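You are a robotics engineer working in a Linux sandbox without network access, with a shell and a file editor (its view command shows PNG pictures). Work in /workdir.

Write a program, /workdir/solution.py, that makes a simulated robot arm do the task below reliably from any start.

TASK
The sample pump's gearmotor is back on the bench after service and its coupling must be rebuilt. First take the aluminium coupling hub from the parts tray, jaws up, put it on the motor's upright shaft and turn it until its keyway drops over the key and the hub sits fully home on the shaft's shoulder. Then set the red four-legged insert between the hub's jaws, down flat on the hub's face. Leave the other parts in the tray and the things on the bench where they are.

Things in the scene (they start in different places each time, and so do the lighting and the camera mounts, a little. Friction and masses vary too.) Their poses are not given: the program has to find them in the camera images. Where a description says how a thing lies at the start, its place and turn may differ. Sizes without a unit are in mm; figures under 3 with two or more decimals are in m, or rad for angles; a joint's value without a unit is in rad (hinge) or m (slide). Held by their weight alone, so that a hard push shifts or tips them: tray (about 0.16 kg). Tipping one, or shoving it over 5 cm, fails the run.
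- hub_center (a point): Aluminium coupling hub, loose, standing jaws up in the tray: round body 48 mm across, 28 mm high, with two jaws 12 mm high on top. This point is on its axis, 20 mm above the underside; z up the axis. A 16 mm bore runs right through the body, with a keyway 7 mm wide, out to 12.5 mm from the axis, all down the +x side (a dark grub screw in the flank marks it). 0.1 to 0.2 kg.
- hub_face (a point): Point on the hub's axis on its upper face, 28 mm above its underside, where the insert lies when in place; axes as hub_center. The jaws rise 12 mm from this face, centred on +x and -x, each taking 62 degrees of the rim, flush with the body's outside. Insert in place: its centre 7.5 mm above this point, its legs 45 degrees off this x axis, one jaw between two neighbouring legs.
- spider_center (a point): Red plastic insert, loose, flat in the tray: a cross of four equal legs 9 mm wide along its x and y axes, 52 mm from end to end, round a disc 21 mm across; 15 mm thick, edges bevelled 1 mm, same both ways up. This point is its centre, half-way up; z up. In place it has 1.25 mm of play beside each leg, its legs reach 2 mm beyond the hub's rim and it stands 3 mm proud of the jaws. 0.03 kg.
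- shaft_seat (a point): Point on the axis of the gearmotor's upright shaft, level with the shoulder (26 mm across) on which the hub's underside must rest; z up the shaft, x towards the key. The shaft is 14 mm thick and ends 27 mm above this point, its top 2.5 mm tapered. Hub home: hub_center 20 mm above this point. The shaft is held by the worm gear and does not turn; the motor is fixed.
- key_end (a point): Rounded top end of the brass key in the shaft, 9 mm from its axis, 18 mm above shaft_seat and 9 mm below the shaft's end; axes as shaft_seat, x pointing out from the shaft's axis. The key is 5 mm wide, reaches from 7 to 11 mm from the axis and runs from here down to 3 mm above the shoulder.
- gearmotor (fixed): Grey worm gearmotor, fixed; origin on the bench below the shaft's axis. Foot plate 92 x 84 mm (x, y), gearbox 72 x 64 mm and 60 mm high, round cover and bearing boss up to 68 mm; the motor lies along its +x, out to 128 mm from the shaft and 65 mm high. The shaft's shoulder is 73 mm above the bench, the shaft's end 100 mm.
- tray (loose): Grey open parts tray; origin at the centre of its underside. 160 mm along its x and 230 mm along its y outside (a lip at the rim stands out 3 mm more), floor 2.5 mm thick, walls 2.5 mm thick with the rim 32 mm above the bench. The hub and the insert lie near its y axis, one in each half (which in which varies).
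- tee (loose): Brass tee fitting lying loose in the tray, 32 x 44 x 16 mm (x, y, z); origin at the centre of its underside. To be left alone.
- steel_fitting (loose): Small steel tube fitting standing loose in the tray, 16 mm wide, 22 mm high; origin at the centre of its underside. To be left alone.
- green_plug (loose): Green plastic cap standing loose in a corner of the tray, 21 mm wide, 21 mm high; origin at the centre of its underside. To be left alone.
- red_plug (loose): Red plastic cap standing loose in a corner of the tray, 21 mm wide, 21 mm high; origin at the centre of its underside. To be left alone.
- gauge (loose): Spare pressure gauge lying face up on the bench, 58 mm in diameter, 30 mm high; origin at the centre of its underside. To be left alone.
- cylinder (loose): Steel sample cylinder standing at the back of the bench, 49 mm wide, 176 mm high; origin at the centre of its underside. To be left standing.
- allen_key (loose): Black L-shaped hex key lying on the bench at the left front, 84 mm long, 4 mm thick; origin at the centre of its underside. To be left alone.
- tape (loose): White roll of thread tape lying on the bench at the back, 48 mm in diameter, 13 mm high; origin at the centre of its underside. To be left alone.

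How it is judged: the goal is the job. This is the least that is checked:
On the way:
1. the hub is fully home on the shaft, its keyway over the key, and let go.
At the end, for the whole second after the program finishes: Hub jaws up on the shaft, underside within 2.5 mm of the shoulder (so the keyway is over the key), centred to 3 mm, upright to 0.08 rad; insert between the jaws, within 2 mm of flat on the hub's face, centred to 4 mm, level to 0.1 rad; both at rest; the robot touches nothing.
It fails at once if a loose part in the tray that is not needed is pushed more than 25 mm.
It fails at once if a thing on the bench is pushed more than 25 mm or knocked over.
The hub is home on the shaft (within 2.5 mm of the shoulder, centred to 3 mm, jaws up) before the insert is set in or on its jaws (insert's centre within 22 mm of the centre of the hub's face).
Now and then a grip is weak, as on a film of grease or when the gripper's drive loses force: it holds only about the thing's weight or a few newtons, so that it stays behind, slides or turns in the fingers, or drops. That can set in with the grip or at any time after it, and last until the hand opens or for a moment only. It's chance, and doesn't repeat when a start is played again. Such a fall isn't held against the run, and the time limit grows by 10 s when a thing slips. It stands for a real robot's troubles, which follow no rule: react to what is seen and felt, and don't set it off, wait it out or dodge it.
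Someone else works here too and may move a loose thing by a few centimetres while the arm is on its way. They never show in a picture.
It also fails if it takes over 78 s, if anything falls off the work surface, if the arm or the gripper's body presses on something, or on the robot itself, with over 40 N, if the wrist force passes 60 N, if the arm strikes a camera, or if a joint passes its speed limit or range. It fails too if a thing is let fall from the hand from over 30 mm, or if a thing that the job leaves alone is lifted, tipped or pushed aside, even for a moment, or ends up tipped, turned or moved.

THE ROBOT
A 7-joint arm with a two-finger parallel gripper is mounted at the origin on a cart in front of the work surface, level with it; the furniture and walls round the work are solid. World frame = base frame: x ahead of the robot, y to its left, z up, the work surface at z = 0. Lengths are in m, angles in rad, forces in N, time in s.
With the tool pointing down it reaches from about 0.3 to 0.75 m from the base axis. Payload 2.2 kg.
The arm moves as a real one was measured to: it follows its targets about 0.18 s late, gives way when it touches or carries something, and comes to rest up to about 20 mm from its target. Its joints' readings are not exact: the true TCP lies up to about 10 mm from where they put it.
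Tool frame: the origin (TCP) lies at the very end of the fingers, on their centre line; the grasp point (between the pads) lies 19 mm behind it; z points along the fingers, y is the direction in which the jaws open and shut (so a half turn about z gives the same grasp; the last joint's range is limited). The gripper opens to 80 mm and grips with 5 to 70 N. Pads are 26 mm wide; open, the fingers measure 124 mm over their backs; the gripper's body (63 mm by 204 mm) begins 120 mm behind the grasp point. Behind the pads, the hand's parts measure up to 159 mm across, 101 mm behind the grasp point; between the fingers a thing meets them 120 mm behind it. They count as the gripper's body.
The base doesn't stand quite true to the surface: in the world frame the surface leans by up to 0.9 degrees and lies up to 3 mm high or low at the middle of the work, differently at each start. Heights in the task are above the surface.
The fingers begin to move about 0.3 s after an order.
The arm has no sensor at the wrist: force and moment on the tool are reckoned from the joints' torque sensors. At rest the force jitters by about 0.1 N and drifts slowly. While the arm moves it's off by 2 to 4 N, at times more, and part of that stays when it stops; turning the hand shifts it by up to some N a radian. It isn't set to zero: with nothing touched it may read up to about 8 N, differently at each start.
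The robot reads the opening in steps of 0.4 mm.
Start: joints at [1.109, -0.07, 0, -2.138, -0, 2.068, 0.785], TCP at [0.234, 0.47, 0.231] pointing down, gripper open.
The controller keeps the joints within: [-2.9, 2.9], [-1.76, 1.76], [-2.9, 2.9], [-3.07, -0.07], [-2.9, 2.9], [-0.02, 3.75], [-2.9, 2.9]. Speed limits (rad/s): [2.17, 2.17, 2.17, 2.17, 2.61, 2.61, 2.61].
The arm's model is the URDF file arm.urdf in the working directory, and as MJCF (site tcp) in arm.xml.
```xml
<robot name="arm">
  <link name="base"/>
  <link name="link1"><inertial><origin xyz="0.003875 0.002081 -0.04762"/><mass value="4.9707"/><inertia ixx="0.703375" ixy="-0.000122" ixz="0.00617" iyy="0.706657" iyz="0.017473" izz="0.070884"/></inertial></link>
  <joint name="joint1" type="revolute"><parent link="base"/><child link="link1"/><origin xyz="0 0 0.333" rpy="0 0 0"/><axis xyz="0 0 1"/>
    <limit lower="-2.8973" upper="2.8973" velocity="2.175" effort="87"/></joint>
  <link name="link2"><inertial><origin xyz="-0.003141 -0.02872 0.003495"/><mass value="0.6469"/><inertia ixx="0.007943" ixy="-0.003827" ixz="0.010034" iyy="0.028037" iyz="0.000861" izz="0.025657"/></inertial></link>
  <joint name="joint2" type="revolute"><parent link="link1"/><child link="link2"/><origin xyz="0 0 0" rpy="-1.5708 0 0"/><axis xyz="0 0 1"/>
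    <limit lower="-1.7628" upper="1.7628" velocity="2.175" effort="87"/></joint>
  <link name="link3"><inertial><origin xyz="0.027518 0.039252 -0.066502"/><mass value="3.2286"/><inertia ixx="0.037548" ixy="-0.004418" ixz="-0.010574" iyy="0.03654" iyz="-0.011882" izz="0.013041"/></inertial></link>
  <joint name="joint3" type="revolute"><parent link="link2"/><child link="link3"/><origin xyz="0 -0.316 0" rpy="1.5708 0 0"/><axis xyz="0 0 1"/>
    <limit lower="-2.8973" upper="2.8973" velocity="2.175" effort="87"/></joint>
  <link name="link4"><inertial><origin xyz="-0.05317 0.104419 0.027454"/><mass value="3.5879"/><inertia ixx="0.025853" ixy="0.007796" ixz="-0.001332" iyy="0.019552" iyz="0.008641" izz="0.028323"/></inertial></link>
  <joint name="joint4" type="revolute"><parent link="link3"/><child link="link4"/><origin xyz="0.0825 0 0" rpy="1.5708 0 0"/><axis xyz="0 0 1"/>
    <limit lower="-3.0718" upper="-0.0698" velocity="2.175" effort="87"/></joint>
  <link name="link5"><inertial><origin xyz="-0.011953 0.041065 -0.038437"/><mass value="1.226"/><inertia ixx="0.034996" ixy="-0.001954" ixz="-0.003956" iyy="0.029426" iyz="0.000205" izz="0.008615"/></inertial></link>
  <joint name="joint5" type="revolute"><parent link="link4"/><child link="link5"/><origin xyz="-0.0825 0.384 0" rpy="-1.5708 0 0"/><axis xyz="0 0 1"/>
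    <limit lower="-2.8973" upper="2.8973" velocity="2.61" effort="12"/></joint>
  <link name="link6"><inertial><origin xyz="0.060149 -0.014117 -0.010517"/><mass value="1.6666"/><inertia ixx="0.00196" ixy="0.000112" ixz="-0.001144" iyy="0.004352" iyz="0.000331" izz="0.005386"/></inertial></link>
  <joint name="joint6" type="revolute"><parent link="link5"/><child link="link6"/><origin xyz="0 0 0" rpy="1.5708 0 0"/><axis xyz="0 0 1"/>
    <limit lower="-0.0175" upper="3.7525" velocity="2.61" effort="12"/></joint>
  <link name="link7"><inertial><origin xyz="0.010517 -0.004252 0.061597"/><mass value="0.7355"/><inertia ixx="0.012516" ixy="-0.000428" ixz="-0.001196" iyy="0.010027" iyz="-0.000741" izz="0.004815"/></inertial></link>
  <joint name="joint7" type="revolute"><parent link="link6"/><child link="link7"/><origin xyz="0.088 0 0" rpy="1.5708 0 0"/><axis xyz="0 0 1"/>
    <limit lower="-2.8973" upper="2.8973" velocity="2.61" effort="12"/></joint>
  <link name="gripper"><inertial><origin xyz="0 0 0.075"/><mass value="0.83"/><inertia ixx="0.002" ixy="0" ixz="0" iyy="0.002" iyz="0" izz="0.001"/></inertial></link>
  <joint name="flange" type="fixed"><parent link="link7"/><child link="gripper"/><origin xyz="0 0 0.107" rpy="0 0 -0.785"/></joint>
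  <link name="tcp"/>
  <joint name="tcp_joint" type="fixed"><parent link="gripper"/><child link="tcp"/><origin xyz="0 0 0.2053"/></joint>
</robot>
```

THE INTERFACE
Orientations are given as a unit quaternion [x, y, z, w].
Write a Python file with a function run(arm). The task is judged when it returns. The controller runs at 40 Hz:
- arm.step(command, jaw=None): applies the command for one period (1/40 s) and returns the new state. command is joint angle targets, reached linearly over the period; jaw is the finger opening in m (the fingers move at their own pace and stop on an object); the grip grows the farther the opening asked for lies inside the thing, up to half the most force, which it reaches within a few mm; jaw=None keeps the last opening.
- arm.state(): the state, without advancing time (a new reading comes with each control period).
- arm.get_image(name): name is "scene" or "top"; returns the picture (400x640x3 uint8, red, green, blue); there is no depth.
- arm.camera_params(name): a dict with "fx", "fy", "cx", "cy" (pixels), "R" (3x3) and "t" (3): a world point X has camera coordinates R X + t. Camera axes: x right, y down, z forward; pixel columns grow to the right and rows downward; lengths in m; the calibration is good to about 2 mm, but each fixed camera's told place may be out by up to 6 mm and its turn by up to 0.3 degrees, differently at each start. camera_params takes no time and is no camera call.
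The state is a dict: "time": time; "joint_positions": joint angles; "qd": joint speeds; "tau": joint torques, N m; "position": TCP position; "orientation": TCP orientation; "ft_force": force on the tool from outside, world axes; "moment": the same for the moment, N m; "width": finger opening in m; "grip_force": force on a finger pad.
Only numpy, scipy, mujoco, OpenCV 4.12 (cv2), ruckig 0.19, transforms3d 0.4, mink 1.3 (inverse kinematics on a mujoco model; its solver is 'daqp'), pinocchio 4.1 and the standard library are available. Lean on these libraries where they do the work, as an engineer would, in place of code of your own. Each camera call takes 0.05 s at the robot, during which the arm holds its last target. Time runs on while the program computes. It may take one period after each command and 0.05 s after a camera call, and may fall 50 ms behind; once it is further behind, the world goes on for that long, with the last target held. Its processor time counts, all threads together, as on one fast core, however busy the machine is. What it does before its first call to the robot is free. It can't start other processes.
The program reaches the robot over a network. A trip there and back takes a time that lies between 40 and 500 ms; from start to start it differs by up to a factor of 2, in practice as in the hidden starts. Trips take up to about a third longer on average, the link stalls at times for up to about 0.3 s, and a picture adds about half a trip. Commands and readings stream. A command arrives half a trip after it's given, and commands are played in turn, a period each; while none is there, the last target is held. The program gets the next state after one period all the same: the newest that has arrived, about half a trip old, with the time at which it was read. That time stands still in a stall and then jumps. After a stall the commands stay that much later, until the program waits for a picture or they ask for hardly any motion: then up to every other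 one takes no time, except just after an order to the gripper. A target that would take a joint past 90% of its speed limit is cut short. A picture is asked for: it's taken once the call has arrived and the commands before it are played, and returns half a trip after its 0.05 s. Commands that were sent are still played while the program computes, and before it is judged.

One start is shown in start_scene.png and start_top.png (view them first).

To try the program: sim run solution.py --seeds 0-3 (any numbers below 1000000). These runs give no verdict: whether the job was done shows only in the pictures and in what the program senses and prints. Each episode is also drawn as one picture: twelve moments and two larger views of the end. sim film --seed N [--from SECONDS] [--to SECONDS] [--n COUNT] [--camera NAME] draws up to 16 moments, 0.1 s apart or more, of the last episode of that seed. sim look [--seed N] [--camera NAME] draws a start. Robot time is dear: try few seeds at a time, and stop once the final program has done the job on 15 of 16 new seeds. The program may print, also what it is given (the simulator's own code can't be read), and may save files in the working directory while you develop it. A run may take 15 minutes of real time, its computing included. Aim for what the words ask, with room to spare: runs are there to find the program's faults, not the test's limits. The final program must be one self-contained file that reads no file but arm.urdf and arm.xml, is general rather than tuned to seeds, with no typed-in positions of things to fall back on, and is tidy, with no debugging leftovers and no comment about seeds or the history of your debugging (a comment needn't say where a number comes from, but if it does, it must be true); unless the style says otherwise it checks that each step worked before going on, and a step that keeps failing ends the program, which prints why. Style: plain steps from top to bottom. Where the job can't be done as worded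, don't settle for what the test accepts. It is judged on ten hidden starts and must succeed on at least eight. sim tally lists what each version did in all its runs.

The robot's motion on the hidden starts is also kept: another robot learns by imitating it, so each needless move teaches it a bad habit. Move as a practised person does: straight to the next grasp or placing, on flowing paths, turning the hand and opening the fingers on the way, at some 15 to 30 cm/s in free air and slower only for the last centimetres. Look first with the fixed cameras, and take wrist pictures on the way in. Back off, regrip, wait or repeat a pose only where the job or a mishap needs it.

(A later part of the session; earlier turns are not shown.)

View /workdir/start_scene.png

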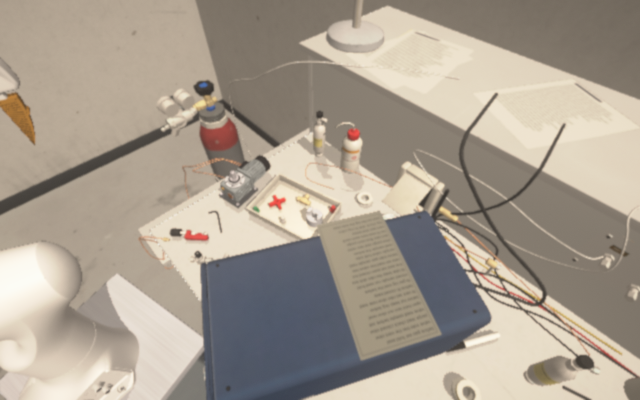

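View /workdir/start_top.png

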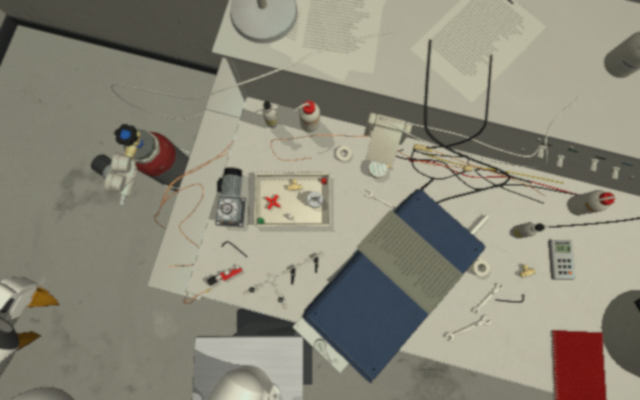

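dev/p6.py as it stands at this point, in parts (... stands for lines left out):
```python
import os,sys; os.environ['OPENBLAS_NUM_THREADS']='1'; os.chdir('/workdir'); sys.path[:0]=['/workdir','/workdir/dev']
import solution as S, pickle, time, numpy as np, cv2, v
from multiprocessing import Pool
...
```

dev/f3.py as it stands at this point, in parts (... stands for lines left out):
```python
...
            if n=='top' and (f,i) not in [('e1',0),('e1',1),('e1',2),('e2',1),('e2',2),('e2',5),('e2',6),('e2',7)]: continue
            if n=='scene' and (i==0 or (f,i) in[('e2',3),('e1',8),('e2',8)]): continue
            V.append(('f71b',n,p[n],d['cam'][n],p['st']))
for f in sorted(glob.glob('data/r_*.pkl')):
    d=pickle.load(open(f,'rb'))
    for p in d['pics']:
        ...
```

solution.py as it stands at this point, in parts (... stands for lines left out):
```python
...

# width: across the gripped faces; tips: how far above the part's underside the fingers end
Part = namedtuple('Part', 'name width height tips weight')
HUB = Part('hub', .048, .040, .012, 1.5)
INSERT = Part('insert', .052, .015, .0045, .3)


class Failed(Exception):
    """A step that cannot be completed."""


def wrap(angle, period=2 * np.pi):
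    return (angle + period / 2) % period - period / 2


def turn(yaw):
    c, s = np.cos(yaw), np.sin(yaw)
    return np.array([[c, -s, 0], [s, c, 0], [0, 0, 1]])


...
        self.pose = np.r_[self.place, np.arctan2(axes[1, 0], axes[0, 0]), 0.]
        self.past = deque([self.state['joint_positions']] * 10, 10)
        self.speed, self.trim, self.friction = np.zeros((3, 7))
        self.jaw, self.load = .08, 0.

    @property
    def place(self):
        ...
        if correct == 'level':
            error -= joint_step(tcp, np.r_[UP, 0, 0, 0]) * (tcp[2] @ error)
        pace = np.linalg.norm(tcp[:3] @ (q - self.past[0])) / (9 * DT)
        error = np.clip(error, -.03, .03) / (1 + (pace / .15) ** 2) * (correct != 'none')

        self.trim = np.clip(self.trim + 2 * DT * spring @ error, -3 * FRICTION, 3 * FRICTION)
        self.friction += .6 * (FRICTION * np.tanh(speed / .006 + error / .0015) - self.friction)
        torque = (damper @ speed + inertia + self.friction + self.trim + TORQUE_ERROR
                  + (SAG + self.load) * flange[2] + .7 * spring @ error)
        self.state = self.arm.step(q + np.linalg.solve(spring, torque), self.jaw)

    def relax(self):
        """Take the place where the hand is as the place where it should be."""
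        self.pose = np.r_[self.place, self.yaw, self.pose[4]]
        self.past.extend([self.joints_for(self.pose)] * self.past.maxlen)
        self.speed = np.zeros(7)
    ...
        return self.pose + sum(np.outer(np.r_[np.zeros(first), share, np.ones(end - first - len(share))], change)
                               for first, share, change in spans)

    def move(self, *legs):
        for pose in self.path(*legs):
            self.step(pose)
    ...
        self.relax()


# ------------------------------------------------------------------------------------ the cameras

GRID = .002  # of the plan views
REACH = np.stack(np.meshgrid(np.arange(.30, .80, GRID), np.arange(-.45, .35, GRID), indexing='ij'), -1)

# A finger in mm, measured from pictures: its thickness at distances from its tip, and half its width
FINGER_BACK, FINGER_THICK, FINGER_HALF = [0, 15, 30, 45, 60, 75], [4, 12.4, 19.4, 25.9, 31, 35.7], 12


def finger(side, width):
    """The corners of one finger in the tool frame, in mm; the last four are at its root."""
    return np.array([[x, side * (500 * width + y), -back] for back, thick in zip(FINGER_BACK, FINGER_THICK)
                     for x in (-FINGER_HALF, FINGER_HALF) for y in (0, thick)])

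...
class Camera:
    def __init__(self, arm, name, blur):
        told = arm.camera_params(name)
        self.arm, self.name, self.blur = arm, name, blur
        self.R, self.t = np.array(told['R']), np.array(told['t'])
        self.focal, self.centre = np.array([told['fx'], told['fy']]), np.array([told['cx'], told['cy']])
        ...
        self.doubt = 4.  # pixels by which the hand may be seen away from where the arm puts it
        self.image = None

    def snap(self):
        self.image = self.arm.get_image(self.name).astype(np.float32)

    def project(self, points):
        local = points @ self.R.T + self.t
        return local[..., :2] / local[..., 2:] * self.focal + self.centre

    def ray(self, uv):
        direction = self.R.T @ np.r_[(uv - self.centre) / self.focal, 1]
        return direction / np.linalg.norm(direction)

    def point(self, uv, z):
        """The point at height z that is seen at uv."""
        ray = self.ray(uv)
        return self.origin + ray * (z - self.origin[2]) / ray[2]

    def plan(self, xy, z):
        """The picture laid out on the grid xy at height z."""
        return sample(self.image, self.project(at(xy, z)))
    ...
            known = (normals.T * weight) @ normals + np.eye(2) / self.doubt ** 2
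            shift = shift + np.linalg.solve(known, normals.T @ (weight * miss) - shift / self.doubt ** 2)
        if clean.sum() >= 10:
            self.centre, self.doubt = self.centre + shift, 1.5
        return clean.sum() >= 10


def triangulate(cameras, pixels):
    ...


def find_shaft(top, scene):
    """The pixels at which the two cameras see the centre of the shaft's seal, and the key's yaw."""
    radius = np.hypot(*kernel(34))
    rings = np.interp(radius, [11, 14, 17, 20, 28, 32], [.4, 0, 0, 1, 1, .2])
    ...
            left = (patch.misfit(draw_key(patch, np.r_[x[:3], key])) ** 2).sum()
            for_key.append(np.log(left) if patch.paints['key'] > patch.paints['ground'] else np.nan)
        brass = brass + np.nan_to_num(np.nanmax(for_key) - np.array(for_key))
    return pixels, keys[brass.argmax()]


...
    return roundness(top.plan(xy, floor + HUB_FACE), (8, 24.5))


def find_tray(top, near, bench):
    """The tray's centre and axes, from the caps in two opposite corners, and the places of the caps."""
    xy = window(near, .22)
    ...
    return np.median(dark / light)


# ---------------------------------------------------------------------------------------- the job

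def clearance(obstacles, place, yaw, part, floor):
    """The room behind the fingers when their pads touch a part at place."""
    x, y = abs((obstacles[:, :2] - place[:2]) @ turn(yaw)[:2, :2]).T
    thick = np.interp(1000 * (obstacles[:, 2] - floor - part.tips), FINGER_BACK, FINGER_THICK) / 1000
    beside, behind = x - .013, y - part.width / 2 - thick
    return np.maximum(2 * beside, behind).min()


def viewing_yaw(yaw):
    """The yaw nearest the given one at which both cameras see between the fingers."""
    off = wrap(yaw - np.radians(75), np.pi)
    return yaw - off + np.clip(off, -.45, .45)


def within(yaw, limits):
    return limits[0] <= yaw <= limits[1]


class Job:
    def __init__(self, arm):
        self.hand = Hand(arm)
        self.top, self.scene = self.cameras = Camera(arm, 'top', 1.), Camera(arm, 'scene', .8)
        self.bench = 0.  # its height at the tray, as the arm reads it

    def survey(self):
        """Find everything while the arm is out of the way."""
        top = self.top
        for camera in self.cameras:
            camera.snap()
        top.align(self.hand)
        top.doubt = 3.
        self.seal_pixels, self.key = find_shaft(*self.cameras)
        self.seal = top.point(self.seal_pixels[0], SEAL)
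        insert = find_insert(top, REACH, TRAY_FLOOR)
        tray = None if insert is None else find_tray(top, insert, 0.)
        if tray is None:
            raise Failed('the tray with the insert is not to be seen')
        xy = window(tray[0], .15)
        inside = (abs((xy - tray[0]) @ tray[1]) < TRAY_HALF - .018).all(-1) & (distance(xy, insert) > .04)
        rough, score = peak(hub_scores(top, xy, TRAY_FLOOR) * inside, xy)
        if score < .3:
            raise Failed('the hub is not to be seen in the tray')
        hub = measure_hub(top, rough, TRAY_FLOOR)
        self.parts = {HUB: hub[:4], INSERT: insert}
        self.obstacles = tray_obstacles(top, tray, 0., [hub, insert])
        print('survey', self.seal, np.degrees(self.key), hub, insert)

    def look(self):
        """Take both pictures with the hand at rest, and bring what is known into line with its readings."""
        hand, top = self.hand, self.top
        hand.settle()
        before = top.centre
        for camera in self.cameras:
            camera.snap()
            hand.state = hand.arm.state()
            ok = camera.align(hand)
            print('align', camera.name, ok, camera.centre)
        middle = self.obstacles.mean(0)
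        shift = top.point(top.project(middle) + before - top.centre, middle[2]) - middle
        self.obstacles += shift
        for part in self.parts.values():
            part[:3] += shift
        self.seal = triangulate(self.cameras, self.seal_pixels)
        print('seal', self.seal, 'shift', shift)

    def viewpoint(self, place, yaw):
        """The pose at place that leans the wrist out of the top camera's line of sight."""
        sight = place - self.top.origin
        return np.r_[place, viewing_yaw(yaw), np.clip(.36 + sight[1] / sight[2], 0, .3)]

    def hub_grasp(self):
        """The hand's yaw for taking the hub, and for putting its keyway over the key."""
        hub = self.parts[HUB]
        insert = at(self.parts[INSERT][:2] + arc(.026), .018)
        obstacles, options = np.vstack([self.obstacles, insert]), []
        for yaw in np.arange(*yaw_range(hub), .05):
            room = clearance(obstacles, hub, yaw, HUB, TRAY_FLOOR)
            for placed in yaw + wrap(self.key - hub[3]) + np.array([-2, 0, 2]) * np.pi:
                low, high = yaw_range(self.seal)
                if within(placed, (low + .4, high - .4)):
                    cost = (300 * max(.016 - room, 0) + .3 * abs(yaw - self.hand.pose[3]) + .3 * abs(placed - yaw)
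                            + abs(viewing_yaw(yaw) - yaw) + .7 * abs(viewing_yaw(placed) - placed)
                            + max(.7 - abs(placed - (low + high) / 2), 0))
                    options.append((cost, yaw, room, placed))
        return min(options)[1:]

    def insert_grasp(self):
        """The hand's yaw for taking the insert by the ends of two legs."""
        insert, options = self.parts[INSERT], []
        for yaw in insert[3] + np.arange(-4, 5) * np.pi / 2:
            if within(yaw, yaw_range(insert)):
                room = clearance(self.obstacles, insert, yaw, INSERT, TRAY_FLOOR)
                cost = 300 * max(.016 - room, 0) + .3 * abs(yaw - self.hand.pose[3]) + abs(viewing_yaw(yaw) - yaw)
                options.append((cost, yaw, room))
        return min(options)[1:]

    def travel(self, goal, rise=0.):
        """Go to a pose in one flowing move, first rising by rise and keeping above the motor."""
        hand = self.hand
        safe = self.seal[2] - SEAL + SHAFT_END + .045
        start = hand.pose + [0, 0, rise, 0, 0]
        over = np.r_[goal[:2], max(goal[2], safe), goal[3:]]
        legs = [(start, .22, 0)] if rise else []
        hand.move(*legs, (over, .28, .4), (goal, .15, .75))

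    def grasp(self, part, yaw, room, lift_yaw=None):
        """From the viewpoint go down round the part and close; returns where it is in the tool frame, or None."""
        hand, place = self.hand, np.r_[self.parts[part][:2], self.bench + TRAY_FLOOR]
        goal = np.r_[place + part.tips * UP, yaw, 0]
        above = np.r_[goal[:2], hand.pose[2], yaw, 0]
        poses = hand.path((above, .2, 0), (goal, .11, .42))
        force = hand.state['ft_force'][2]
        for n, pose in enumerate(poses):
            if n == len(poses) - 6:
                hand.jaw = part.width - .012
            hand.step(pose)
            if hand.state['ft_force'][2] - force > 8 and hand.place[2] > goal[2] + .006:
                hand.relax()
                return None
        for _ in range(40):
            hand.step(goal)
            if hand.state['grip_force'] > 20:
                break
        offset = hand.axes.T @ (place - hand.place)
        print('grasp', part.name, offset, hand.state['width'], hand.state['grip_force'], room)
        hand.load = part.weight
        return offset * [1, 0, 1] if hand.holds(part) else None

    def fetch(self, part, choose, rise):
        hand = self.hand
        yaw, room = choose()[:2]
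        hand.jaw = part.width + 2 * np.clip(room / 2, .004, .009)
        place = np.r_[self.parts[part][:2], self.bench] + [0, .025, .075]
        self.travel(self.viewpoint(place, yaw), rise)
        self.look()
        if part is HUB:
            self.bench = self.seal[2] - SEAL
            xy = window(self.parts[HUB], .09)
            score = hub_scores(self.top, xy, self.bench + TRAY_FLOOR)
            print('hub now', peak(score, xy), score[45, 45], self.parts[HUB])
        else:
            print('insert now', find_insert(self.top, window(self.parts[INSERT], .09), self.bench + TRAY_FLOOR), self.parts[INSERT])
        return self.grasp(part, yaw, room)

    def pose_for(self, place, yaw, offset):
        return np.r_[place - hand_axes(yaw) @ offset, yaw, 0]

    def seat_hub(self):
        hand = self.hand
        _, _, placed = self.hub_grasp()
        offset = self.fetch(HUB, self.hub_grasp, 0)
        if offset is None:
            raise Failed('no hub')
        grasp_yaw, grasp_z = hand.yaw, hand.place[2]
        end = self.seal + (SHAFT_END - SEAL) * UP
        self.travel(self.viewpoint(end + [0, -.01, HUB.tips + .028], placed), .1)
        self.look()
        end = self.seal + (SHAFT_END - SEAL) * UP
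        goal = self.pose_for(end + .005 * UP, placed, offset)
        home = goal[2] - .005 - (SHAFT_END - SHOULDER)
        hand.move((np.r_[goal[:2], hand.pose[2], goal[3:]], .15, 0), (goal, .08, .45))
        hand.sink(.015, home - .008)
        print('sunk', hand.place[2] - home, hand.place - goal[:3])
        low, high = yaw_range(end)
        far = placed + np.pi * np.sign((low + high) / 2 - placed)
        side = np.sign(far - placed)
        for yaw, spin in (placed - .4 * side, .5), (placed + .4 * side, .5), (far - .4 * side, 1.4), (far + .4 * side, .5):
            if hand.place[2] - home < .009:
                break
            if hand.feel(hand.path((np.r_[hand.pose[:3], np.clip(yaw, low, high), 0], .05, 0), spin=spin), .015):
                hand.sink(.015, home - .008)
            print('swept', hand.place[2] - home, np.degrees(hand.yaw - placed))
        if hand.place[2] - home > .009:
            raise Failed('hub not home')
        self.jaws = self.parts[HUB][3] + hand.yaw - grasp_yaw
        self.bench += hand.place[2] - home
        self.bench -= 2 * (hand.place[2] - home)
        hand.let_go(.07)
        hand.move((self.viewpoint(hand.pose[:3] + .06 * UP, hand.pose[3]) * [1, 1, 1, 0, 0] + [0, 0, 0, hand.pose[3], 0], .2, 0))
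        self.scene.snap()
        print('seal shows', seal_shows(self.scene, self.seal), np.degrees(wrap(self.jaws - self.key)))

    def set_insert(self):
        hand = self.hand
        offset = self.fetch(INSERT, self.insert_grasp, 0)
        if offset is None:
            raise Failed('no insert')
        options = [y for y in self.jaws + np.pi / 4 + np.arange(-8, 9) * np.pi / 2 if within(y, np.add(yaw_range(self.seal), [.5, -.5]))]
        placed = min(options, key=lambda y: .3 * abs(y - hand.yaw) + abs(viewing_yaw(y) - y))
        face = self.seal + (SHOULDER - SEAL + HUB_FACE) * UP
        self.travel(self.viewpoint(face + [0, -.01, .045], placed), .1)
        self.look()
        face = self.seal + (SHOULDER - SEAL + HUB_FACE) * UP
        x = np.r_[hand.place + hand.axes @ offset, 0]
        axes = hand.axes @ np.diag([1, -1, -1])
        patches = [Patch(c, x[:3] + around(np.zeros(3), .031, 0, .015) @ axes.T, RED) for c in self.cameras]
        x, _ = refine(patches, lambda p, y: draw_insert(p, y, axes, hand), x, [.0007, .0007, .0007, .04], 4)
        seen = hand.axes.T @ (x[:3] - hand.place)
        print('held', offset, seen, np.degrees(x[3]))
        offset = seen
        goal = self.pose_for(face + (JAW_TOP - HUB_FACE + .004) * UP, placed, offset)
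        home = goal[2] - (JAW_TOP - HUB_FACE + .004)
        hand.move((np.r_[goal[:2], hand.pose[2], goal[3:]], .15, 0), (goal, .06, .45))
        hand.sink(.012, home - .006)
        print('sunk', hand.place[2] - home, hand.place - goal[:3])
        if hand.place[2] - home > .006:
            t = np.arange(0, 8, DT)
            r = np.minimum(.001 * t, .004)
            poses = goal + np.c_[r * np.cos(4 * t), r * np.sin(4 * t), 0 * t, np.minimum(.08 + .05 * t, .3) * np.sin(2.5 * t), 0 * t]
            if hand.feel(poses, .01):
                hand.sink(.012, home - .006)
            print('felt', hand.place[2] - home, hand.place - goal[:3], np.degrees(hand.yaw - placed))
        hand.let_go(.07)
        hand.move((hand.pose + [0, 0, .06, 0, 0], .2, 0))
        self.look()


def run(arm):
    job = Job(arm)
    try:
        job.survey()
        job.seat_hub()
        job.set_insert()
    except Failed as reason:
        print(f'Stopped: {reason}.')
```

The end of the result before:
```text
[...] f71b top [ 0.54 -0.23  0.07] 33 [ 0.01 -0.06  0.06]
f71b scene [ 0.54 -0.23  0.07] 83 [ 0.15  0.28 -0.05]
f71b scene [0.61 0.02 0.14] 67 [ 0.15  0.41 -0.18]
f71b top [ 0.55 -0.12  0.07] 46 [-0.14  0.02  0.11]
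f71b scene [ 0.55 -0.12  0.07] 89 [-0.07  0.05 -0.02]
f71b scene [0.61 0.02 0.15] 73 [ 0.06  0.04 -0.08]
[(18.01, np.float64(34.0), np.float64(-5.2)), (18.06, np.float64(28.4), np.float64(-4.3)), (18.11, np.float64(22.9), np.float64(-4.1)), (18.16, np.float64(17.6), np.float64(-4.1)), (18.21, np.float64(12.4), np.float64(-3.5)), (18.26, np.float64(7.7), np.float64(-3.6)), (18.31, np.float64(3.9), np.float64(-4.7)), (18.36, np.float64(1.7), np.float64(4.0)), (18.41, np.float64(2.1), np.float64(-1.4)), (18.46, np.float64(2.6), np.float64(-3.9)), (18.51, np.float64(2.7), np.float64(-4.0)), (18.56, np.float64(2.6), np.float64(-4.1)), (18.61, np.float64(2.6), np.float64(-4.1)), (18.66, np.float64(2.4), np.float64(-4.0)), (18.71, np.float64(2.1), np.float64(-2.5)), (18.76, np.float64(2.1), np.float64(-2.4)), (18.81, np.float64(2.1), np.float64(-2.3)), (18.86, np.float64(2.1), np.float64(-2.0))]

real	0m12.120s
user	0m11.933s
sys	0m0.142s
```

```bash
cd /workdir; python - <<'E'
s=open('solution.py').read()
def rep(a,b):
    global s
    assert s.count(a)==1,(s.count(a),a); s=s.replace(a,b)
def between(a,b,new):
    global s
    i=s.index(a); j=s.index(b,i) if b else len(s); s=s[:i]+new+s[j:]
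rep('''    """A step that cannot be completed."""
''','''    """A step that cannot be completed."""


class Mishap(Exception):
    """Something went wrong that another try may put right."""


class Lost(Mishap):
    """The part is not where it was last seen."""
''')
rep("""        self.jaw, self.load = .08, 0.
""","""        self.jaw, self.part, self.late = .08, None, False
""")
rep("""        error = np.clip(error, -.03, .03) / (1 + (pace / .15) ** 2) * (correct != 'none')
""","""        error = np.clip(error, -.03, .03) / (1 + (pace / .15) ** 2) * (correct != 'none' and not self.late)
""")
between("        torque = (damper @ speed","    def path(",'''        weight = SAG + (self.part.weight if self.part else 0)
        torque = (damper @ speed + inertia + self.friction + self.trim + TORQUE_ERROR
                  + weight * flange[2] + .7 * spring @ error)
        before = self.state['time']
        self.state = self.arm.step(q + np.linalg.solve(spring, torque), self.jaw)

        # A stall leaves the commands running late; waiting for a picture clears the backlog.
        self.late |= abs(self.state['time'] - before - DT) > .9 * DT
        if self.late and self.state['time'] > before and pace < .06:
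            self.picture('top')

    def picture(self, name):
        image = self.arm.get_image(name)
        self.state, self.late = self.arm.state(), False
        self.past.extend([self.past[-1]] * self.past.maxlen)
        return image

    def relax(self):
        """Take the place where the hand is as the place where it should be."""
        self.pose = np.r_[self.place, self.yaw, self.pose[4]]
        self.past.extend([self.joints_for(self.pose)] * self.past.maxlen)
        self.speed = np.zeros(7)

''')
between("    def move(self, *legs):","# ------------------------------------------------------------------------------------ the cameras",'''    def follow(self, poses, until=lambda: False):
        """Pass through poses; if until() comes true, brake and return False."""
        for pose in poses:
            stride = pose - self.pose
            self.step(pose)
            if until():
                for share in np.linspace(.9, 0, 8):
                    self.step(self.pose + share * stride)
                return False
        return True

    def descend(self, poses, limit):
        """Pass through poses; if something pushes back with more than limit, stop at once and return False."""
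        free = self.state['ft_force'][2]
        for pose in poses:
            self.step(pose)
            if self.state['ft_force'][2] - free > limit:
                self.relax()
                return False
        return True

    def settle(self):
        """Wait until the arm has played the commands on their way and stands still."""
        for n in range(40):
            self.step(self.pose)
            if n >= 3 and not self.late and abs(self.state['qd']).max() < .025:
                break

    def press(self, pose, stretch, lowest, correct):
        """One period of going down at pose, leaning on what is met with the arm's spring stretched."""
        z = min(self.pose[2], max(self.pose[2] - .045 * DT, self.place[2] - stretch, lowest - .005))
        self.step(np.r_[pose[:2], z, pose[3:]], correct)

    def sink(self, stretch, lowest):
        """Go down, giving way sideways, until the hand stops or reaches the height lowest."""
        heights = deque(maxlen=7)
        for _ in range(160):
            self.press(self.pose, stretch, lowest, 'none')
            if not self.late and self.pose[2] < max(self.place[2] - .9 * stretch, lowest - .004):
                heights.append(self.place[2])
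            if self.place[2] < lowest or (len(heights) == heights.maxlen and np.ptp(heights) < .0002):
                break

    def feel(self, poses, stretch):
        """Slide along poses, pressing down, until the part has 'dropped' or is 'caught' against turning."""
        top, trim, twist = self.place[2], self.trim, self.state['moment'][2]
        outcome = None
        for pose in [*poses, *[poses[-1]] * 4]:
            self.press(pose, stretch, top - .02, 'level')
            if self.place[2] < top - .002 or abs(self.state['moment'][2] - twist) > .55:
                outcome = 'dropped' if self.place[2] < top - .002 else 'caught'
                z = self.pose[2]
                self.relax(z)
                break
        self.trim = trim
        return outcome

    def has(self, part):
        """Whether the fingers stand on the part."""
        return abs(self.state['width'] - (part.width - .002)) < .005

    def slipping(self):
        return self.part is not None and (self.state['grip_force'] < 15 or not self.has(self.part))

    def close_on(self, part):
        self.jaw = part.width - .012
        for _ in range(50):
            self.step(self.pose)
            if self.state['grip_force'] > 20 or self.state['width'] < self.jaw + .002:
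                break
        if self.state['grip_force'] < 20 or not self.has(part):
            raise Mishap(f'the fingers got no firm grip on the {part.name}')
        self.part = part

    def start_opening(self, opening):
        """Stop pressing and tell the fingers to open."""
        self.relax()
        self.jaw, self.part = opening, None
        self.step(self.pose, 'none')

    def finish_opening(self):
        for _ in range(60):
            if self.state['width'] > self.jaw - .008:
                break
            self.step(self.pose, 'none')
        self.relax()


''')
rep('''    def relax(self):
        """Take the place where the hand is as the place where it should be."""
        self.pose = np.r_[self.place, self.yaw, self.pose[4]]''','''    def relax(self, z=None):
        """Take the pose that the hand has as the one it should have, but for the height z if given."""
        self.pose = np.r_[self.place[:2], self.place[2] if z is None else z, self.yaw, self.pose[4]]''')
rep("""                z = self.pose[2]
                self.relax(z)""","""                self.relax(self.pose[2])""")
rep("[0, 15, 30, 45, 60, 75], [4, 12.4, 19.4, 25.9, 31, 35.7], 12","[0, 10, 20, 35, 50, 65, 80], [2.2, 8, 13, 20.1, 26.2, 31.3, 36.5], 12.7")
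rep("(500 * width + y)","(500 * width - .3 + y)")
rep("""        self.arm, self.name, self.blur = arm, name, blur""","""        self.name, self.blur = name, blur""")
rep("""    def snap(self):
        self.image = self.arm.get_image(self.name).astype(np.float32)""","""    def snap(self, hand):
        self.image = hand.picture(self.name).astype(np.float32)""")
between("    def ray(self, uv):","    def plan(",'''    def ray(self, uv):
        direction = at((uv - self.centre) / self.focal, 1) @ self.R
        return direction / np.linalg.norm(direction, axis=-1, keepdims=True)

    def point(self, uv, z):
        """The points at heights z that are seen at uv."""
        ray = self.ray(uv)
        return self.origin + ray * np.expand_dims((z - self.origin[2]) / ray[..., 2], -1)

''')
rep("""            self.centre, self.doubt = self.centre + shift, 1.5
        return clean.sum() >= 10
""","""            self.centre, self.doubt = self.centre + shift, 1.5
        print('align', self.name, clean.sum(), self.centre)
""")
rep("see the centre of the shaft's seal, and the key's yaw.","see the centre of the shaft's seal, and the yaws of motor and key.")
rep("return pixels, keys[brass.argmax()]","return pixels, yaw, keys[brass.argmax()]")
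between("def find_tray(","# ---------------------------------------------------------------------------------------- the job",'''def cap_scores(top, xy, floor):
    """How much each cell looks like the green cap, and like the red one."""
    plan, r = top.plan(xy, floor + .016), np.hypot(*kernel(22))
    spot = (r < 10.5) / (r < 10.5).sum() - 3 * (abs(r - 18) < 4) / (abs(r - 18) < 4).sum()
    return correlate(tint(plan, 1, .15), spot), correlate(tint(plan, 0, .25), spot)


def rectangle(half):
    return np.clip(arc(2 * max(half), n=480), -half, half)


def find_tray(top, near, floor):
    """The tray, placed by the caps that stand in two opposite corners."""
    xy = window(near, .22)
    greens, reds = cap_scores(top, xy, floor) * (distance(xy, near) < .2)
    green, green_score = peak(greens, xy)
    red, red_score = peak(reds * (abs(distance(xy, green) - .23) < .04), xy)
    if min(green_score, red_score) < .2:
        raise Failed('the tray is not to be seen')
    centre, diagonal = (green + red) / 2, np.arctan2(*(red - green)[::-1])
    grey = np.log(top.plan(xy, floor - TRAY_FLOOR + TRAY_RIM).mean(-1) + 15)
    lines = cv2.dilate(np.minimum(abs(cv2.Laplacian(cv2.GaussianBlur(grey, (0, 0), 1), -1)), .01), np.ones((3, 3)))

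    def rim_score(axes):
        return sample(lines, ((centre + rectangle(TRAY_HALF) @ axes.T - xy[0, 0]) / GRID)[None, :, ::-1]).sum()

    return Tray(centre, max((turn(diagonal + sign * np.radians(57))[:2, :2] for sign in (1, -1)), key=rim_score),
                (green, red))


def inside(tray, xy, margin):
    return (abs((xy - tray.centre) @ tray.axes) < TRAY_HALF - margin).all(-1)


def tray_obstacles(top, tray, floor, parts):
    """Points (x, y, height above the bench) on the tray's walls and on the things to be left in it."""
    xy = window(tray.centre, .14)
    plan, free = top.plan(xy, floor + .014), inside(tray, xy, .008)
    for place, radius in [(cap, .02) for cap in tray.caps] + [(part, .03) for part in parts]:
        free &= distance(xy, place) > radius
    yellow = (plan[..., :2].min(-1) - plan[..., 2]) / (plan.sum(-1) + 10)
    yellow = np.where(free, yellow - np.median(yellow[free]), 0)
    tee, _ = peak(cv2.GaussianBlur(yellow, (0, 0), 3), xy)
    brass = (yellow > .4 * yellow[distance(xy, tee) < .01].max()) & (distance(xy, tee) < .035)
    fitting, _ = peak(roundness(plan, (7.5,)) * free * (distance(xy, tee) > .035), xy)
    walls = np.vstack([rectangle(TRAY_HALF), rectangle(TRAY_HALF + .0055)])
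    return np.vstack([at(tray.centre + walls @ tray.axes.T, TRAY_RIM), at(xy[brass], .019),
                      at(fitting + arc(.009), .025), *(at(cap + arc(.011), .024) for cap in tray.caps)])


def motor_obstacles(shaft, yaw):
    outline = np.vstack([rectangle(np.array([.04, .036])), rectangle(np.array([.05, .032])) + [.08, 0]])
    return at(shaft[:2] + outline @ turn(yaw)[:2, :2].T, .065)


def seal_contrast(scene, seal):
    """How much darker than its surroundings the seal under the shoulder looks; a hub that is home hides it."""
    towards = np.degrees(np.arctan2(*(scene.origin - seal)[1::-1]))
    rim = scene.project(seal + at(arc(.015, towards - 45, towards + 45, 9, True), 0))
    upwards = scene.project(seal + .001 * UP) - scene.project(seal)
    grey = sample(scene.image, rim[:, None] + np.outer(np.arange(-3.5, 3.6, .5), upwards / np.hypot(*upwards))).mean(-1)
    return np.median((1 - grey[:, 4:-4] / np.minimum(grey[:, :-8], grey[:, 8:])).max(1))


''')
rep("""INSERT = Part('insert', .052, .015, .0045, .3)
""","""INSERT = Part('insert', .052, .015, .0045, .3)

Tray = namedtuple('Tray', 'centre axes caps')
TRAY_HALF = np.array([.0775, .1125])  # inside
""")
rep("""HUB = Part('hub', .048, .040, .012, 1.5)""","""HUB = Part('hub', .048, HUB_FACE, .012, 1.5)""")
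between("# ---------------------------------------------------------------------------------------- the job",None,'''# ---------------------------------------------------------------------------------------- the job

TRIES = 4

# pixel: where the top camera saw the centre of the part's upper face; stand: its underside above the bench
Sighting = namedtuple('Sighting', 'pixel yaw stand')
# offset: the centre of the part's underside in the tool frame; pose: the hand's when it closed
Grip = namedtuple('Grip', 'offset pose')


def clearance(obstacles, place, yaw, part):
    """The room behind the fingers when their pads touch a part whose underside is at place."""
    obstacles = obstacles[obstacles[:, 2] > place[2] + part.tips - .005]
    x, y = abs((obstacles[:, :2] - place[:2]) @ turn(yaw)[:2, :2]).T
    thick = np.interp(1000 * (obstacles[:, 2] - place[2] - part.tips), FINGER_BACK, FINGER_THICK) / 1000
    beside, behind = x - .013, y - part.width / 2 - thick - .001
    return np.maximum(2 * beside, behind).min(initial=.05)


def viewing_yaw(yaw, place):
    """The yaw nearest the given one at which both cameras see between the fingers."""
    low, high = yaw_range(place)
    options = [np.clip(yaw, max(best - .5, low), min(best + .5, high))
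               for best in np.radians([-110, 70]) if low < best + .5]
    return min(options, key=lambda option: abs(option - yaw))


def awkwardness(yaw, place, previous):
    """A price on the turning that a yaw of the hand at a place calls for."""
    view = viewing_yaw(yaw, place)
    return .3 * abs(view - previous) + abs(view - yaw)


def holding(place, yaw, offset):
    """The hand's pose that puts the point at offset in the tool frame at place."""
    return np.r_[place - hand_axes(yaw) @ offset, yaw, 0]


def raised(pose, height):
    return pose + [0, 0, height, 0, 0]


class Job:
    def __init__(self, arm):
        self.hand = Hand(arm)
        self.top, self.scene = self.cameras = Camera(arm, 'top', 1.), Camera(arm, 'scene', .8)
        self.start = self.hand.pose
        self.bench = 0.  # its height under the tray, as the arm reads it
        self.seen = {}
        self.grip = self.jaws_yaw = None

    # What is where, in the arm's own readings

    def on_shaft(self, height):
        """The point on the shaft's axis at a height above the bench."""
        return self.seal + (height - SEAL) * UP

    def place_of(self, part):
        pixel, _, stand = self.seen[part]
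        return self.top.point(pixel, self.bench + stand + part.height) - part.height * UP

    def note(self, part, x):
        self.seen[part] = Sighting(self.top.project(x[:3] + part.height * UP), x[3], x[2] - self.bench)

    def survey(self):
        """Find everything while the arm is still out of the way."""
        for camera in self.cameras:
            camera.snap(self.hand)
        self.top.align(self.hand)
        self.top.doubt = 3.
        self.seal_pixels, self.motor_yaw, self.key_yaw = find_shaft(*self.cameras)
        self.seal = self.top.point(self.seal_pixels[0], SEAL)
        self.first_picture = self.top.image
        self.find_parts(HUB, INSERT)
        print('survey', self.seal, np.degrees(self.key_yaw), np.degrees(self.seen[HUB].yaw), self.place_of(HUB), self.place_of(INSERT))

    def find_parts(self, *parts):
        """Find the tray and the parts in the latest top picture; one that fell may lie outside the tray."""
        top, floor = self.top, self.bench + TRAY_FLOOR
        insert = find_insert(top, REACH, floor)
        if insert is None:
            raise Failed('the insert is not to be seen lying flat')
        self.tray = tray = find_tray(top, self.tray.centre if self.seen else insert, floor)
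        if not inside(tray, insert[:2], 0):
            on_hub = distance(insert[:2], top.point(self.seal_pixels[0], floor)) < .04
            insert = find_insert(top, REACH, self.on_shaft(SHOULDER + JAW_TOP)[2] if on_hub else self.bench)
        self.note(INSERT, insert)

        if HUB in parts:
            xy = window(tray.centre, .15)
            rough, score = peak(hub_scores(top, xy, floor) * inside(tray, xy, .018) * (distance(xy, insert) > .04), xy)
            if score < .4 and HUB in self.seen:
                now, top.image = top.image, self.first_picture
                before, top.image = cv2.dilate(hub_scores(top, REACH, floor), np.ones((5, 5))), now
                fallen, gain = peak(hub_scores(top, REACH, floor) - np.maximum(before, 0), REACH)
                if gain > score:
                    rough, score, floor = fallen, gain, self.bench
            if score < .3:
                raise Failed('the hub is not to be seen standing anywhere')
            self.note(HUB, measure_hub(top, rough, floor))

        points = np.vstack([tray_obstacles(top, tray, self.bench + TRAY_FLOOR, [self.place_of(p) for p in parts]),
                            motor_obstacles(top.point(self.seal_pixels[0], self.bench + SEAL), self.motor_yaw)])
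        self.obstacle_pixels, self.obstacle_heights = top.project(points + self.bench * UP), points[:, 2]
        self.confirmed = None

    def look(self):
        """With the hand at rest, take both pictures and bring the cameras into line with the arm."""
        self.hand.settle()
        for camera in self.cameras:
            camera.snap(self.hand)
            camera.align(self.hand)
        self.seal = triangulate(self.cameras, self.seal_pixels)
        print('seal', self.seal)

    def hub_is_there(self):
        """Whether the top picture, in which the arm may shade it, still shows the hub in its place."""
        place = self.place_of(HUB)
        xy = window(place, .08)
        scores = hub_scores(self.top, xy, place[2])
        here = scores[distance(xy, place) < .012].max()
        print('hub there', here, scores.max())
        return here > .3 and here > .8 * scores[distance(xy, place) < .06].max()

    def follow_insert(self):
        """Find the insert near its last place in the top picture; False if it is gone or the tray has moved."""
        place = self.place_of(INSERT)
        insert = find_insert(self.top, window(place, .09), place[2])
        print('insert', place, insert)
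        if insert is None:
            return False
        if distance(insert[:2], place) > .01:
            caps = [cap_scores(self.top, window(cap, .04), self.bench + TRAY_FLOOR)[i][15:-15, 15:-15].max()
                    for i, cap in enumerate(self.tray.caps)]
            if max(caps) < .2:
                return False
        self.note(INSERT, insert)
        return True

    # Moves

    def viewpoint(self, place, yaw):
        """The pose at place that leans the wrist out of the top camera's line of sight."""
        sight = place - self.top.origin
        return np.r_[place, viewing_yaw(yaw, place), np.clip(.36 + sight[1] / sight[2], 0, .3)]

    def travel(self, goal):
        """Go to a pose in one flowing move: up out of the things, over the motor, down."""
        hand, shaft = self.hand, self.on_shaft(SHAFT_END)
        safe, legs = shaft[2] + .045, []
        if hand.pose[2] < safe - .02:
            if goal[2] < safe - .02 and distance(goal[:2], hand.pose) < .07:
                safe = goal[2]
            legs.append((np.r_[hand.pose[:2], safe - .015, hand.pose[3:]], .24, 0))
        over = np.r_[goal[:2], max(goal[2], safe if goal[2] < safe - .02 else 0), goal[3:]]
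        legs.append((over, .28, .55 if hand.part else .42))
        legs.append((goal, .17, np.interp(distance(goal[:2], shaft), [.1, .18], [.4, .75])))
        if not hand.follow(hand.path(*legs), hand.slipping):
            raise Mishap(f'the grip on the {hand.part.name} gave way')

    def approach(self, goal, height, speed):
        """The poses from a viewpoint to goal, the last height of them straight down."""
        return self.hand.path((raised(goal, height), .2, 0), (goal, speed, .36))

    def choose_grasp(self, part):
        """The hand's yaw for taking a part, and the opening that shares out the room round the fingers."""
        place, own_yaw = self.place_of(part), self.seen[part].yaw
        obstacles = self.top.point(self.obstacle_pixels, self.bench + self.obstacle_heights)
        low, high = yaw_range(place)
        if part is HUB:
            insert = self.place_of(INSERT)
            obstacles = np.vstack([obstacles, insert + at(arc(.026), INSERT.height)])
            yaws = np.arange(low, high, .05)
        else:
            yaws = [yaw for yaw in own_yaw + np.arange(-4, 5) * np.pi / 2 if low < yaw < high]
        options = []
        for yaw in yaws:
            room = clearance(obstacles, place, yaw, part)
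            price = 300 * max(.018 - room, 0) + awkwardness(yaw, place, self.hand.pose[3])
            options.append((price + (self.yaw_over_key(yaw)[0] if part is HUB else 0), yaw, room))
        _, yaw, room = min(options)
        print('room', room, np.degrees(yaw))
        if room < -.003:
            raise Failed(f'there is no room for the fingers round the {part.name}')
        return yaw, part.width + np.clip(room, .007, .02)

    def yaw_over_key(self, grasp_yaw):
        """The price and the yaw of the hand that puts the keyway over the key, with room left to turn on."""
        low, high = yaw_range(self.seal)
        yaws = grasp_yaw + wrap(self.key_yaw - self.seen[HUB].yaw) + np.array([-2, 0, 2]) * np.pi
        return min((awkwardness(yaw, self.seal, grasp_yaw) + 10 * max(low + .4 - yaw, yaw + .4 - high, 0)
                    + max(.7 - abs(yaw - (low + high) / 2), 0), np.clip(yaw, low, high)) for yaw in yaws)

    def pick(self, part):
        hand = self.hand
        yaw, hand.jaw = self.choose_grasp(part)
        place = self.place_of(part)
        height = .072 + np.clip(.13 - distance(place[:2], self.seal), 0, .03)
        self.travel(self.viewpoint(place + [0, .02, height], yaw))
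        self.look()
        if part is HUB:
            self.bench = (self.seal[2] - SEAL) / 2
            if self.confirmed is not HUB and not self.hub_is_there():
                raise Lost('the hub is not where it was')
        elif self.follow_insert():
            yaw, hand.jaw = self.choose_grasp(part)
        else:
            raise Lost('the insert is not where it was')

        place = self.place_of(part)
        goal = np.r_[place + part.tips * UP, yaw, 0]
        poses = self.approach(goal, .04, .1)
        if hand.descend(poses[:-5], 6):
            hand.jaw = part.width - .012
            hand.descend(poses[-5:], 4)
        elif hand.place[2] > goal[2] + .009:
            raise Lost(f'the fingers met something on their way to the {part.name}')
        hand.close_on(part)
        self.grip = Grip(hand.axes.T @ (place - hand.place) * [1, 0, 1], np.r_[hand.place, hand.yaw, 0])
        print('grip', part.name, self.grip.offset, hand.place[2], self.bench)

    def recover(self, part, mishap):
        """Put the part back if it is still in the hand, and find it again."""
        hand = self.hand
        print(f'Trying again: {mishap}.')
        if hand.part is not None:
            hand.relax()
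            hand.follow([hand.pose] * 6)
            above = np.r_[self.grip.pose[:2], hand.pose[2], self.grip.pose[3:]]
            rise = .05 if distance(hand.place[:2], self.seal) < .02 else 0
            if hand.has(part) and hand.follow(
                    hand.path((raised(hand.pose, rise), .15, 0), (raised(above, rise), .2, .2)), lambda: not hand.has(part)):
                hand.descend(hand.path((self.grip.pose, .1, 0)), 5)
        elif self.grip is None and not isinstance(mishap, Lost):
            pass
        if hand.jaw < part.width:
            hand.start_opening(part.width + .012)
            if hand.has(part) or hand.pose[2] < self.bench + .05:
                hand.finish_opening()
        if part is HUB or isinstance(mishap, Lost):
            before = self.place_of(part)
            self.travel(np.r_[(self.start[:3] + self.seal) / 2 + .04 * UP, viewing_yaw(hand.pose[3], self.seal), 0])
            self.top.snap(hand)
            self.find_parts(*{part, INSERT})
            if distance(self.place_of(part)[:2], before) < .01:
                self.confirmed = part

    def repeat(self, part, attempt):
        for tries_left in reversed(range(TRIES)):
            try:
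                return attempt()
            except Mishap as mishap:
                if not tries_left:
                    raise Failed(f'{mishap}, for the last of {TRIES} tries') from None
                self.recover(part, mishap)

    # The hub

    def fit_hub(self):
        hand = self.hand
        self.pick(HUB)
        offset, taken = self.grip
        _, yaw = self.yaw_over_key(taken[3])
        self.travel(self.viewpoint(self.on_shaft(SHAFT_END) + [0, -.01, HUB.tips + .028], yaw))
        self.look()
        goal = holding(self.on_shaft(SHAFT_END + .006), yaw, offset)
        home = holding(self.on_shaft(SHOULDER), yaw, offset)[2]
        if not hand.follow(self.approach(goal, .01, .05)[:-3], hand.slipping):
            raise Mishap('the grip on the hub gave way')
        undisturbed = self.turn_hub_home(home)
        print('home', hand.place[2] - home, hand.place - goal[:3], undisturbed, np.degrees(hand.yaw - yaw))
        self.jaws_yaw = self.seen[HUB].yaw + hand.yaw - taken[3] if undisturbed else self.key_yaw
        if undisturbed:
            self.bench -= hand.place[2] - home

        for _ in range(TRIES):
            hand.start_opening(.068)
            for camera in self.cameras:
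                camera.snap(hand)
            contrast = seal_contrast(self.scene, self.seal)
            print('seal contrast', contrast)
            hand.finish_opening()
            if contrast < .1:
                return
            print('Trying again: the hub is not down on the shoulder.')
            place = self.on_shaft(SHOULDER + .026)
            hand.follow(hand.path((np.r_[place, hand.pose[3:]], .1, 0)))
            hand.close_on(HUB)
            self.turn_hub_home(place[2] - .018)
            self.jaws_yaw = self.key_yaw
        raise Failed('the hub will not stay down on the shoulder')

    def turn_hub_home(self, home):
        """Let the hub down the shaft, turning it until it drops over the key; True if it kept its place in the hand."""
        hand, stretch, lowest = self.hand, .015, home - .011
        hand.sink(stretch, lowest)
        print('sunk', hand.place[2] - home)
        if hand.place[2] > home + .023:  # on the shaft's end
            t = np.arange(0, 4, DT)
            spiral = .002 * t[:, None] * np.c_[np.cos(5 * t), np.sin(5 * t), np.zeros((len(t), 3))]
            if hand.feel(hand.pose + spiral, .012):
                hand.sink(stretch, lowest)
            else:
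                hand.follow(hand.path((np.r_[self.seal[:2] - (hand.axes @ self.grip.offset)[:2], hand.pose[2:]], .03, 0)))
            print('spiral', hand.place[2] - home)

        # Turn about the expected yaw, then about the opposite one, then through whatever is left.
        low, high = yaw_range(self.seal)
        yaw = hand.pose[3]
        side = np.sign((low + high) / 2 - yaw)
        sweeps = [(-.4, .5), (.4, .5), (np.pi - .4, 1.1), (np.pi + .4, .5), (2 * np.pi, .8), (-np.pi, 1.)]
        outcome = None
        for angle, spin in sweeps:
            if hand.place[2] < home + .009 or outcome == 'caught':
                break
            poses = hand.path((np.r_[hand.pose[:3], np.clip(yaw + side * angle, low, high), 0], .05, 0), spin=spin)
            outcome = hand.feel(poses, stretch)
            if outcome:
                hand.sink(stretch, lowest)
            print('swept', outcome, hand.place[2] - home, np.degrees(hand.yaw - yaw))
        if hand.place[2] > home + .009 and not outcome:
            raise Mishap('the hub does not drop over the key')
        return not hand.slipping() and hand.place[2] > lowest + .002

    # The insert

    def fit_insert(self):
        hand = self.hand
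        self.pick(INSERT)
        low, high = yaw_range(self.seal)
        yaws = [yaw for yaw in self.jaws_yaw + np.pi / 4 + np.arange(-9, 9) * np.pi / 2 if low + .8 < yaw < high - .8]
        yaw = min(yaws, key=lambda option: awkwardness(option, self.seal, hand.pose[3]))
        self.travel(self.viewpoint(self.on_shaft(SHOULDER + JAW_TOP) + [0, -.01, INSERT.tips + .028], yaw))
        self.look()
        offset = self.measure_held_insert()
        goal = holding(self.on_shaft(SHOULDER + JAW_TOP + .004), yaw, offset)
        home = holding(self.on_shaft(SHOULDER + HUB_FACE), yaw, offset)[2]
        if not hand.follow(self.approach(goal, .01, .05), hand.slipping):
            raise Mishap('the grip on the insert gave way')

        stretch, lowest = .012, home - .005
        hand.sink(stretch, lowest)
        print('sunk', hand.place[2] - home, hand.place - goal[:3])
        t = np.arange(0, 11, DT)
        radius = np.interp(t, [0, 1.5, 5, 6], [0, .002, .0045, .002])
        swing = np.interp(t, [0, 2, 5, 8], [.08, .14, .25, .8]) * np.sin(np.interp(t, [0, 5, 11], [0, 15, 22]))
        search = goal + np.c_[radius * np.cos(4.7 * t), radius * np.sin(4.7 * t), 0 * t, swing, 0 * t]
        for _ in range(2):
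            if hand.place[2] < home + .005 or not hand.feel(search, .01):
                break
            hand.sink(stretch, lowest)
            print('felt', hand.place[2] - home, hand.place - goal[:3], np.degrees(hand.yaw - yaw))
        if hand.place[2] > home + .005:
            raise Mishap('the insert does not go in between the jaws')

        yaw = hand.yaw
        hand.start_opening(.07)
        hand.finish_opening()
        hand.follow(hand.path((raised(hand.pose, .055), .2, 0)))
        hand.settle()
        self.scene.snap(hand)
        if not self.insert_is_home(yaw):
            raise Lost('the insert is not lying between the jaws')

    def measure_held_insert(self):
        """Where the insert sits in the hand, from both pictures."""
        hand, axes = self.hand, self.hand.axes @ np.diag([1, -1, -1])
        x = np.r_[hand.place + hand.axes @ self.grip.offset, 0]
        patches = [Patch(camera, x[:3] + around(np.zeros(3), .031, 0, .015) @ axes.T, RED) for camera in self.cameras]
        x, _ = refine(patches, lambda patch, y: draw_insert(patch, y, axes, hand), x, [.0007, .0007, .0007, .04], 4)
        offset = hand.axes.T @ (x[:3] - hand.place)
        print('held', self.grip.offset, offset, np.degrees(x[3]), [p.paints['face'] - p.paints['ground'] for p in patches])
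        return offset

    def insert_is_home(self, yaw):
        seat = self.on_shaft(SHOULDER + HUB_FACE)
        patch = Patch(self.scene, around(seat, .032, .005, .027), RED)
        x = best_of(patch, draw_insert, [np.r_[seat + dz * UP, yaw] for dz in (0, .006, .012)])
        x, _ = refine([patch], draw_insert, x, [.0007, .0007, 0, .04], 3)
        miss = self.scene.point(self.scene.project(x[:3]), seat[2]) - seat
        print('final', miss, np.degrees(x[3] - yaw), patch.paints['face'] - patch.paints['ground'])
        return patch.paints['face'] - patch.paints['ground'] > 15 and np.linalg.norm(miss) < .007


def run(arm):
    job = Job(arm)
    try:
        job.survey()
        job.repeat(HUB, job.fit_hub)
        job.follow_insert()
        job.repeat(INSERT, job.fit_insert)
        print('The hub is home on the shaft and the insert lies between its jaws.')
    except Failed as reason:
        print(f'Stopped: {reason}.')
''')
open('solution.py','w').write(s)
E
cd dev; cat > c1.py <<'E'
import os,sys; os.chdir('/workdir'); sys.path[:0]=['/workdir','/workdir/dev']
import solution as S,pickle,numpy as np,glob
S.print=lambda *a:0
class A:
    def __init__(s,c): s.c=c
    def camera_params(s,n): return s.c[n]
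def cams(d): return S.Camera(A(d['cam']),'top',1.),S.Camera(A(d['cam']),'scene',.8)
if __name__=='__main__':
  for f in ['data/e2.pkl']+sorted(glob.glob('data/r_*.pkl')):
    d=pickle.load(open(f,'rb'));t,c=cams(d);P=d['pics']
    if 'e2' in f: P=[dict(name=n,im=p[n]) for p in P for n in('top','scene')]
    t.image,c.image=[p['im'].astype('f') for p in P[:2]];px=S.find_shaft(t,c)[0];seal=c.point(px[1],S.SEAL);o=[]
    for p in P:
        if p['name']=='scene': c.image=p['im'].astype('f');o.append(round(float(S.seal_contrast(c,seal)),2))
    print(f,o)
E
python c1.py
```

```text
data/e2.pkl [0.17, 0.17, 0.12, 0.09, 0.17, 0.15, 0.15, 0.19, 0.19]
data/r_0062_0.pkl [0.21, 0.21, 0.23, 0.01, -0.0, 0.0, 0.01]
data/r_dc74_0.pkl [0.2, 0.1, 0.2, 0.01, -0.0, 0.01, 0.01]
data/r_f71b_0.pkl [0.17, 0.03, 0.15, -0.0, 0.01, 0.0, -0.0]
```

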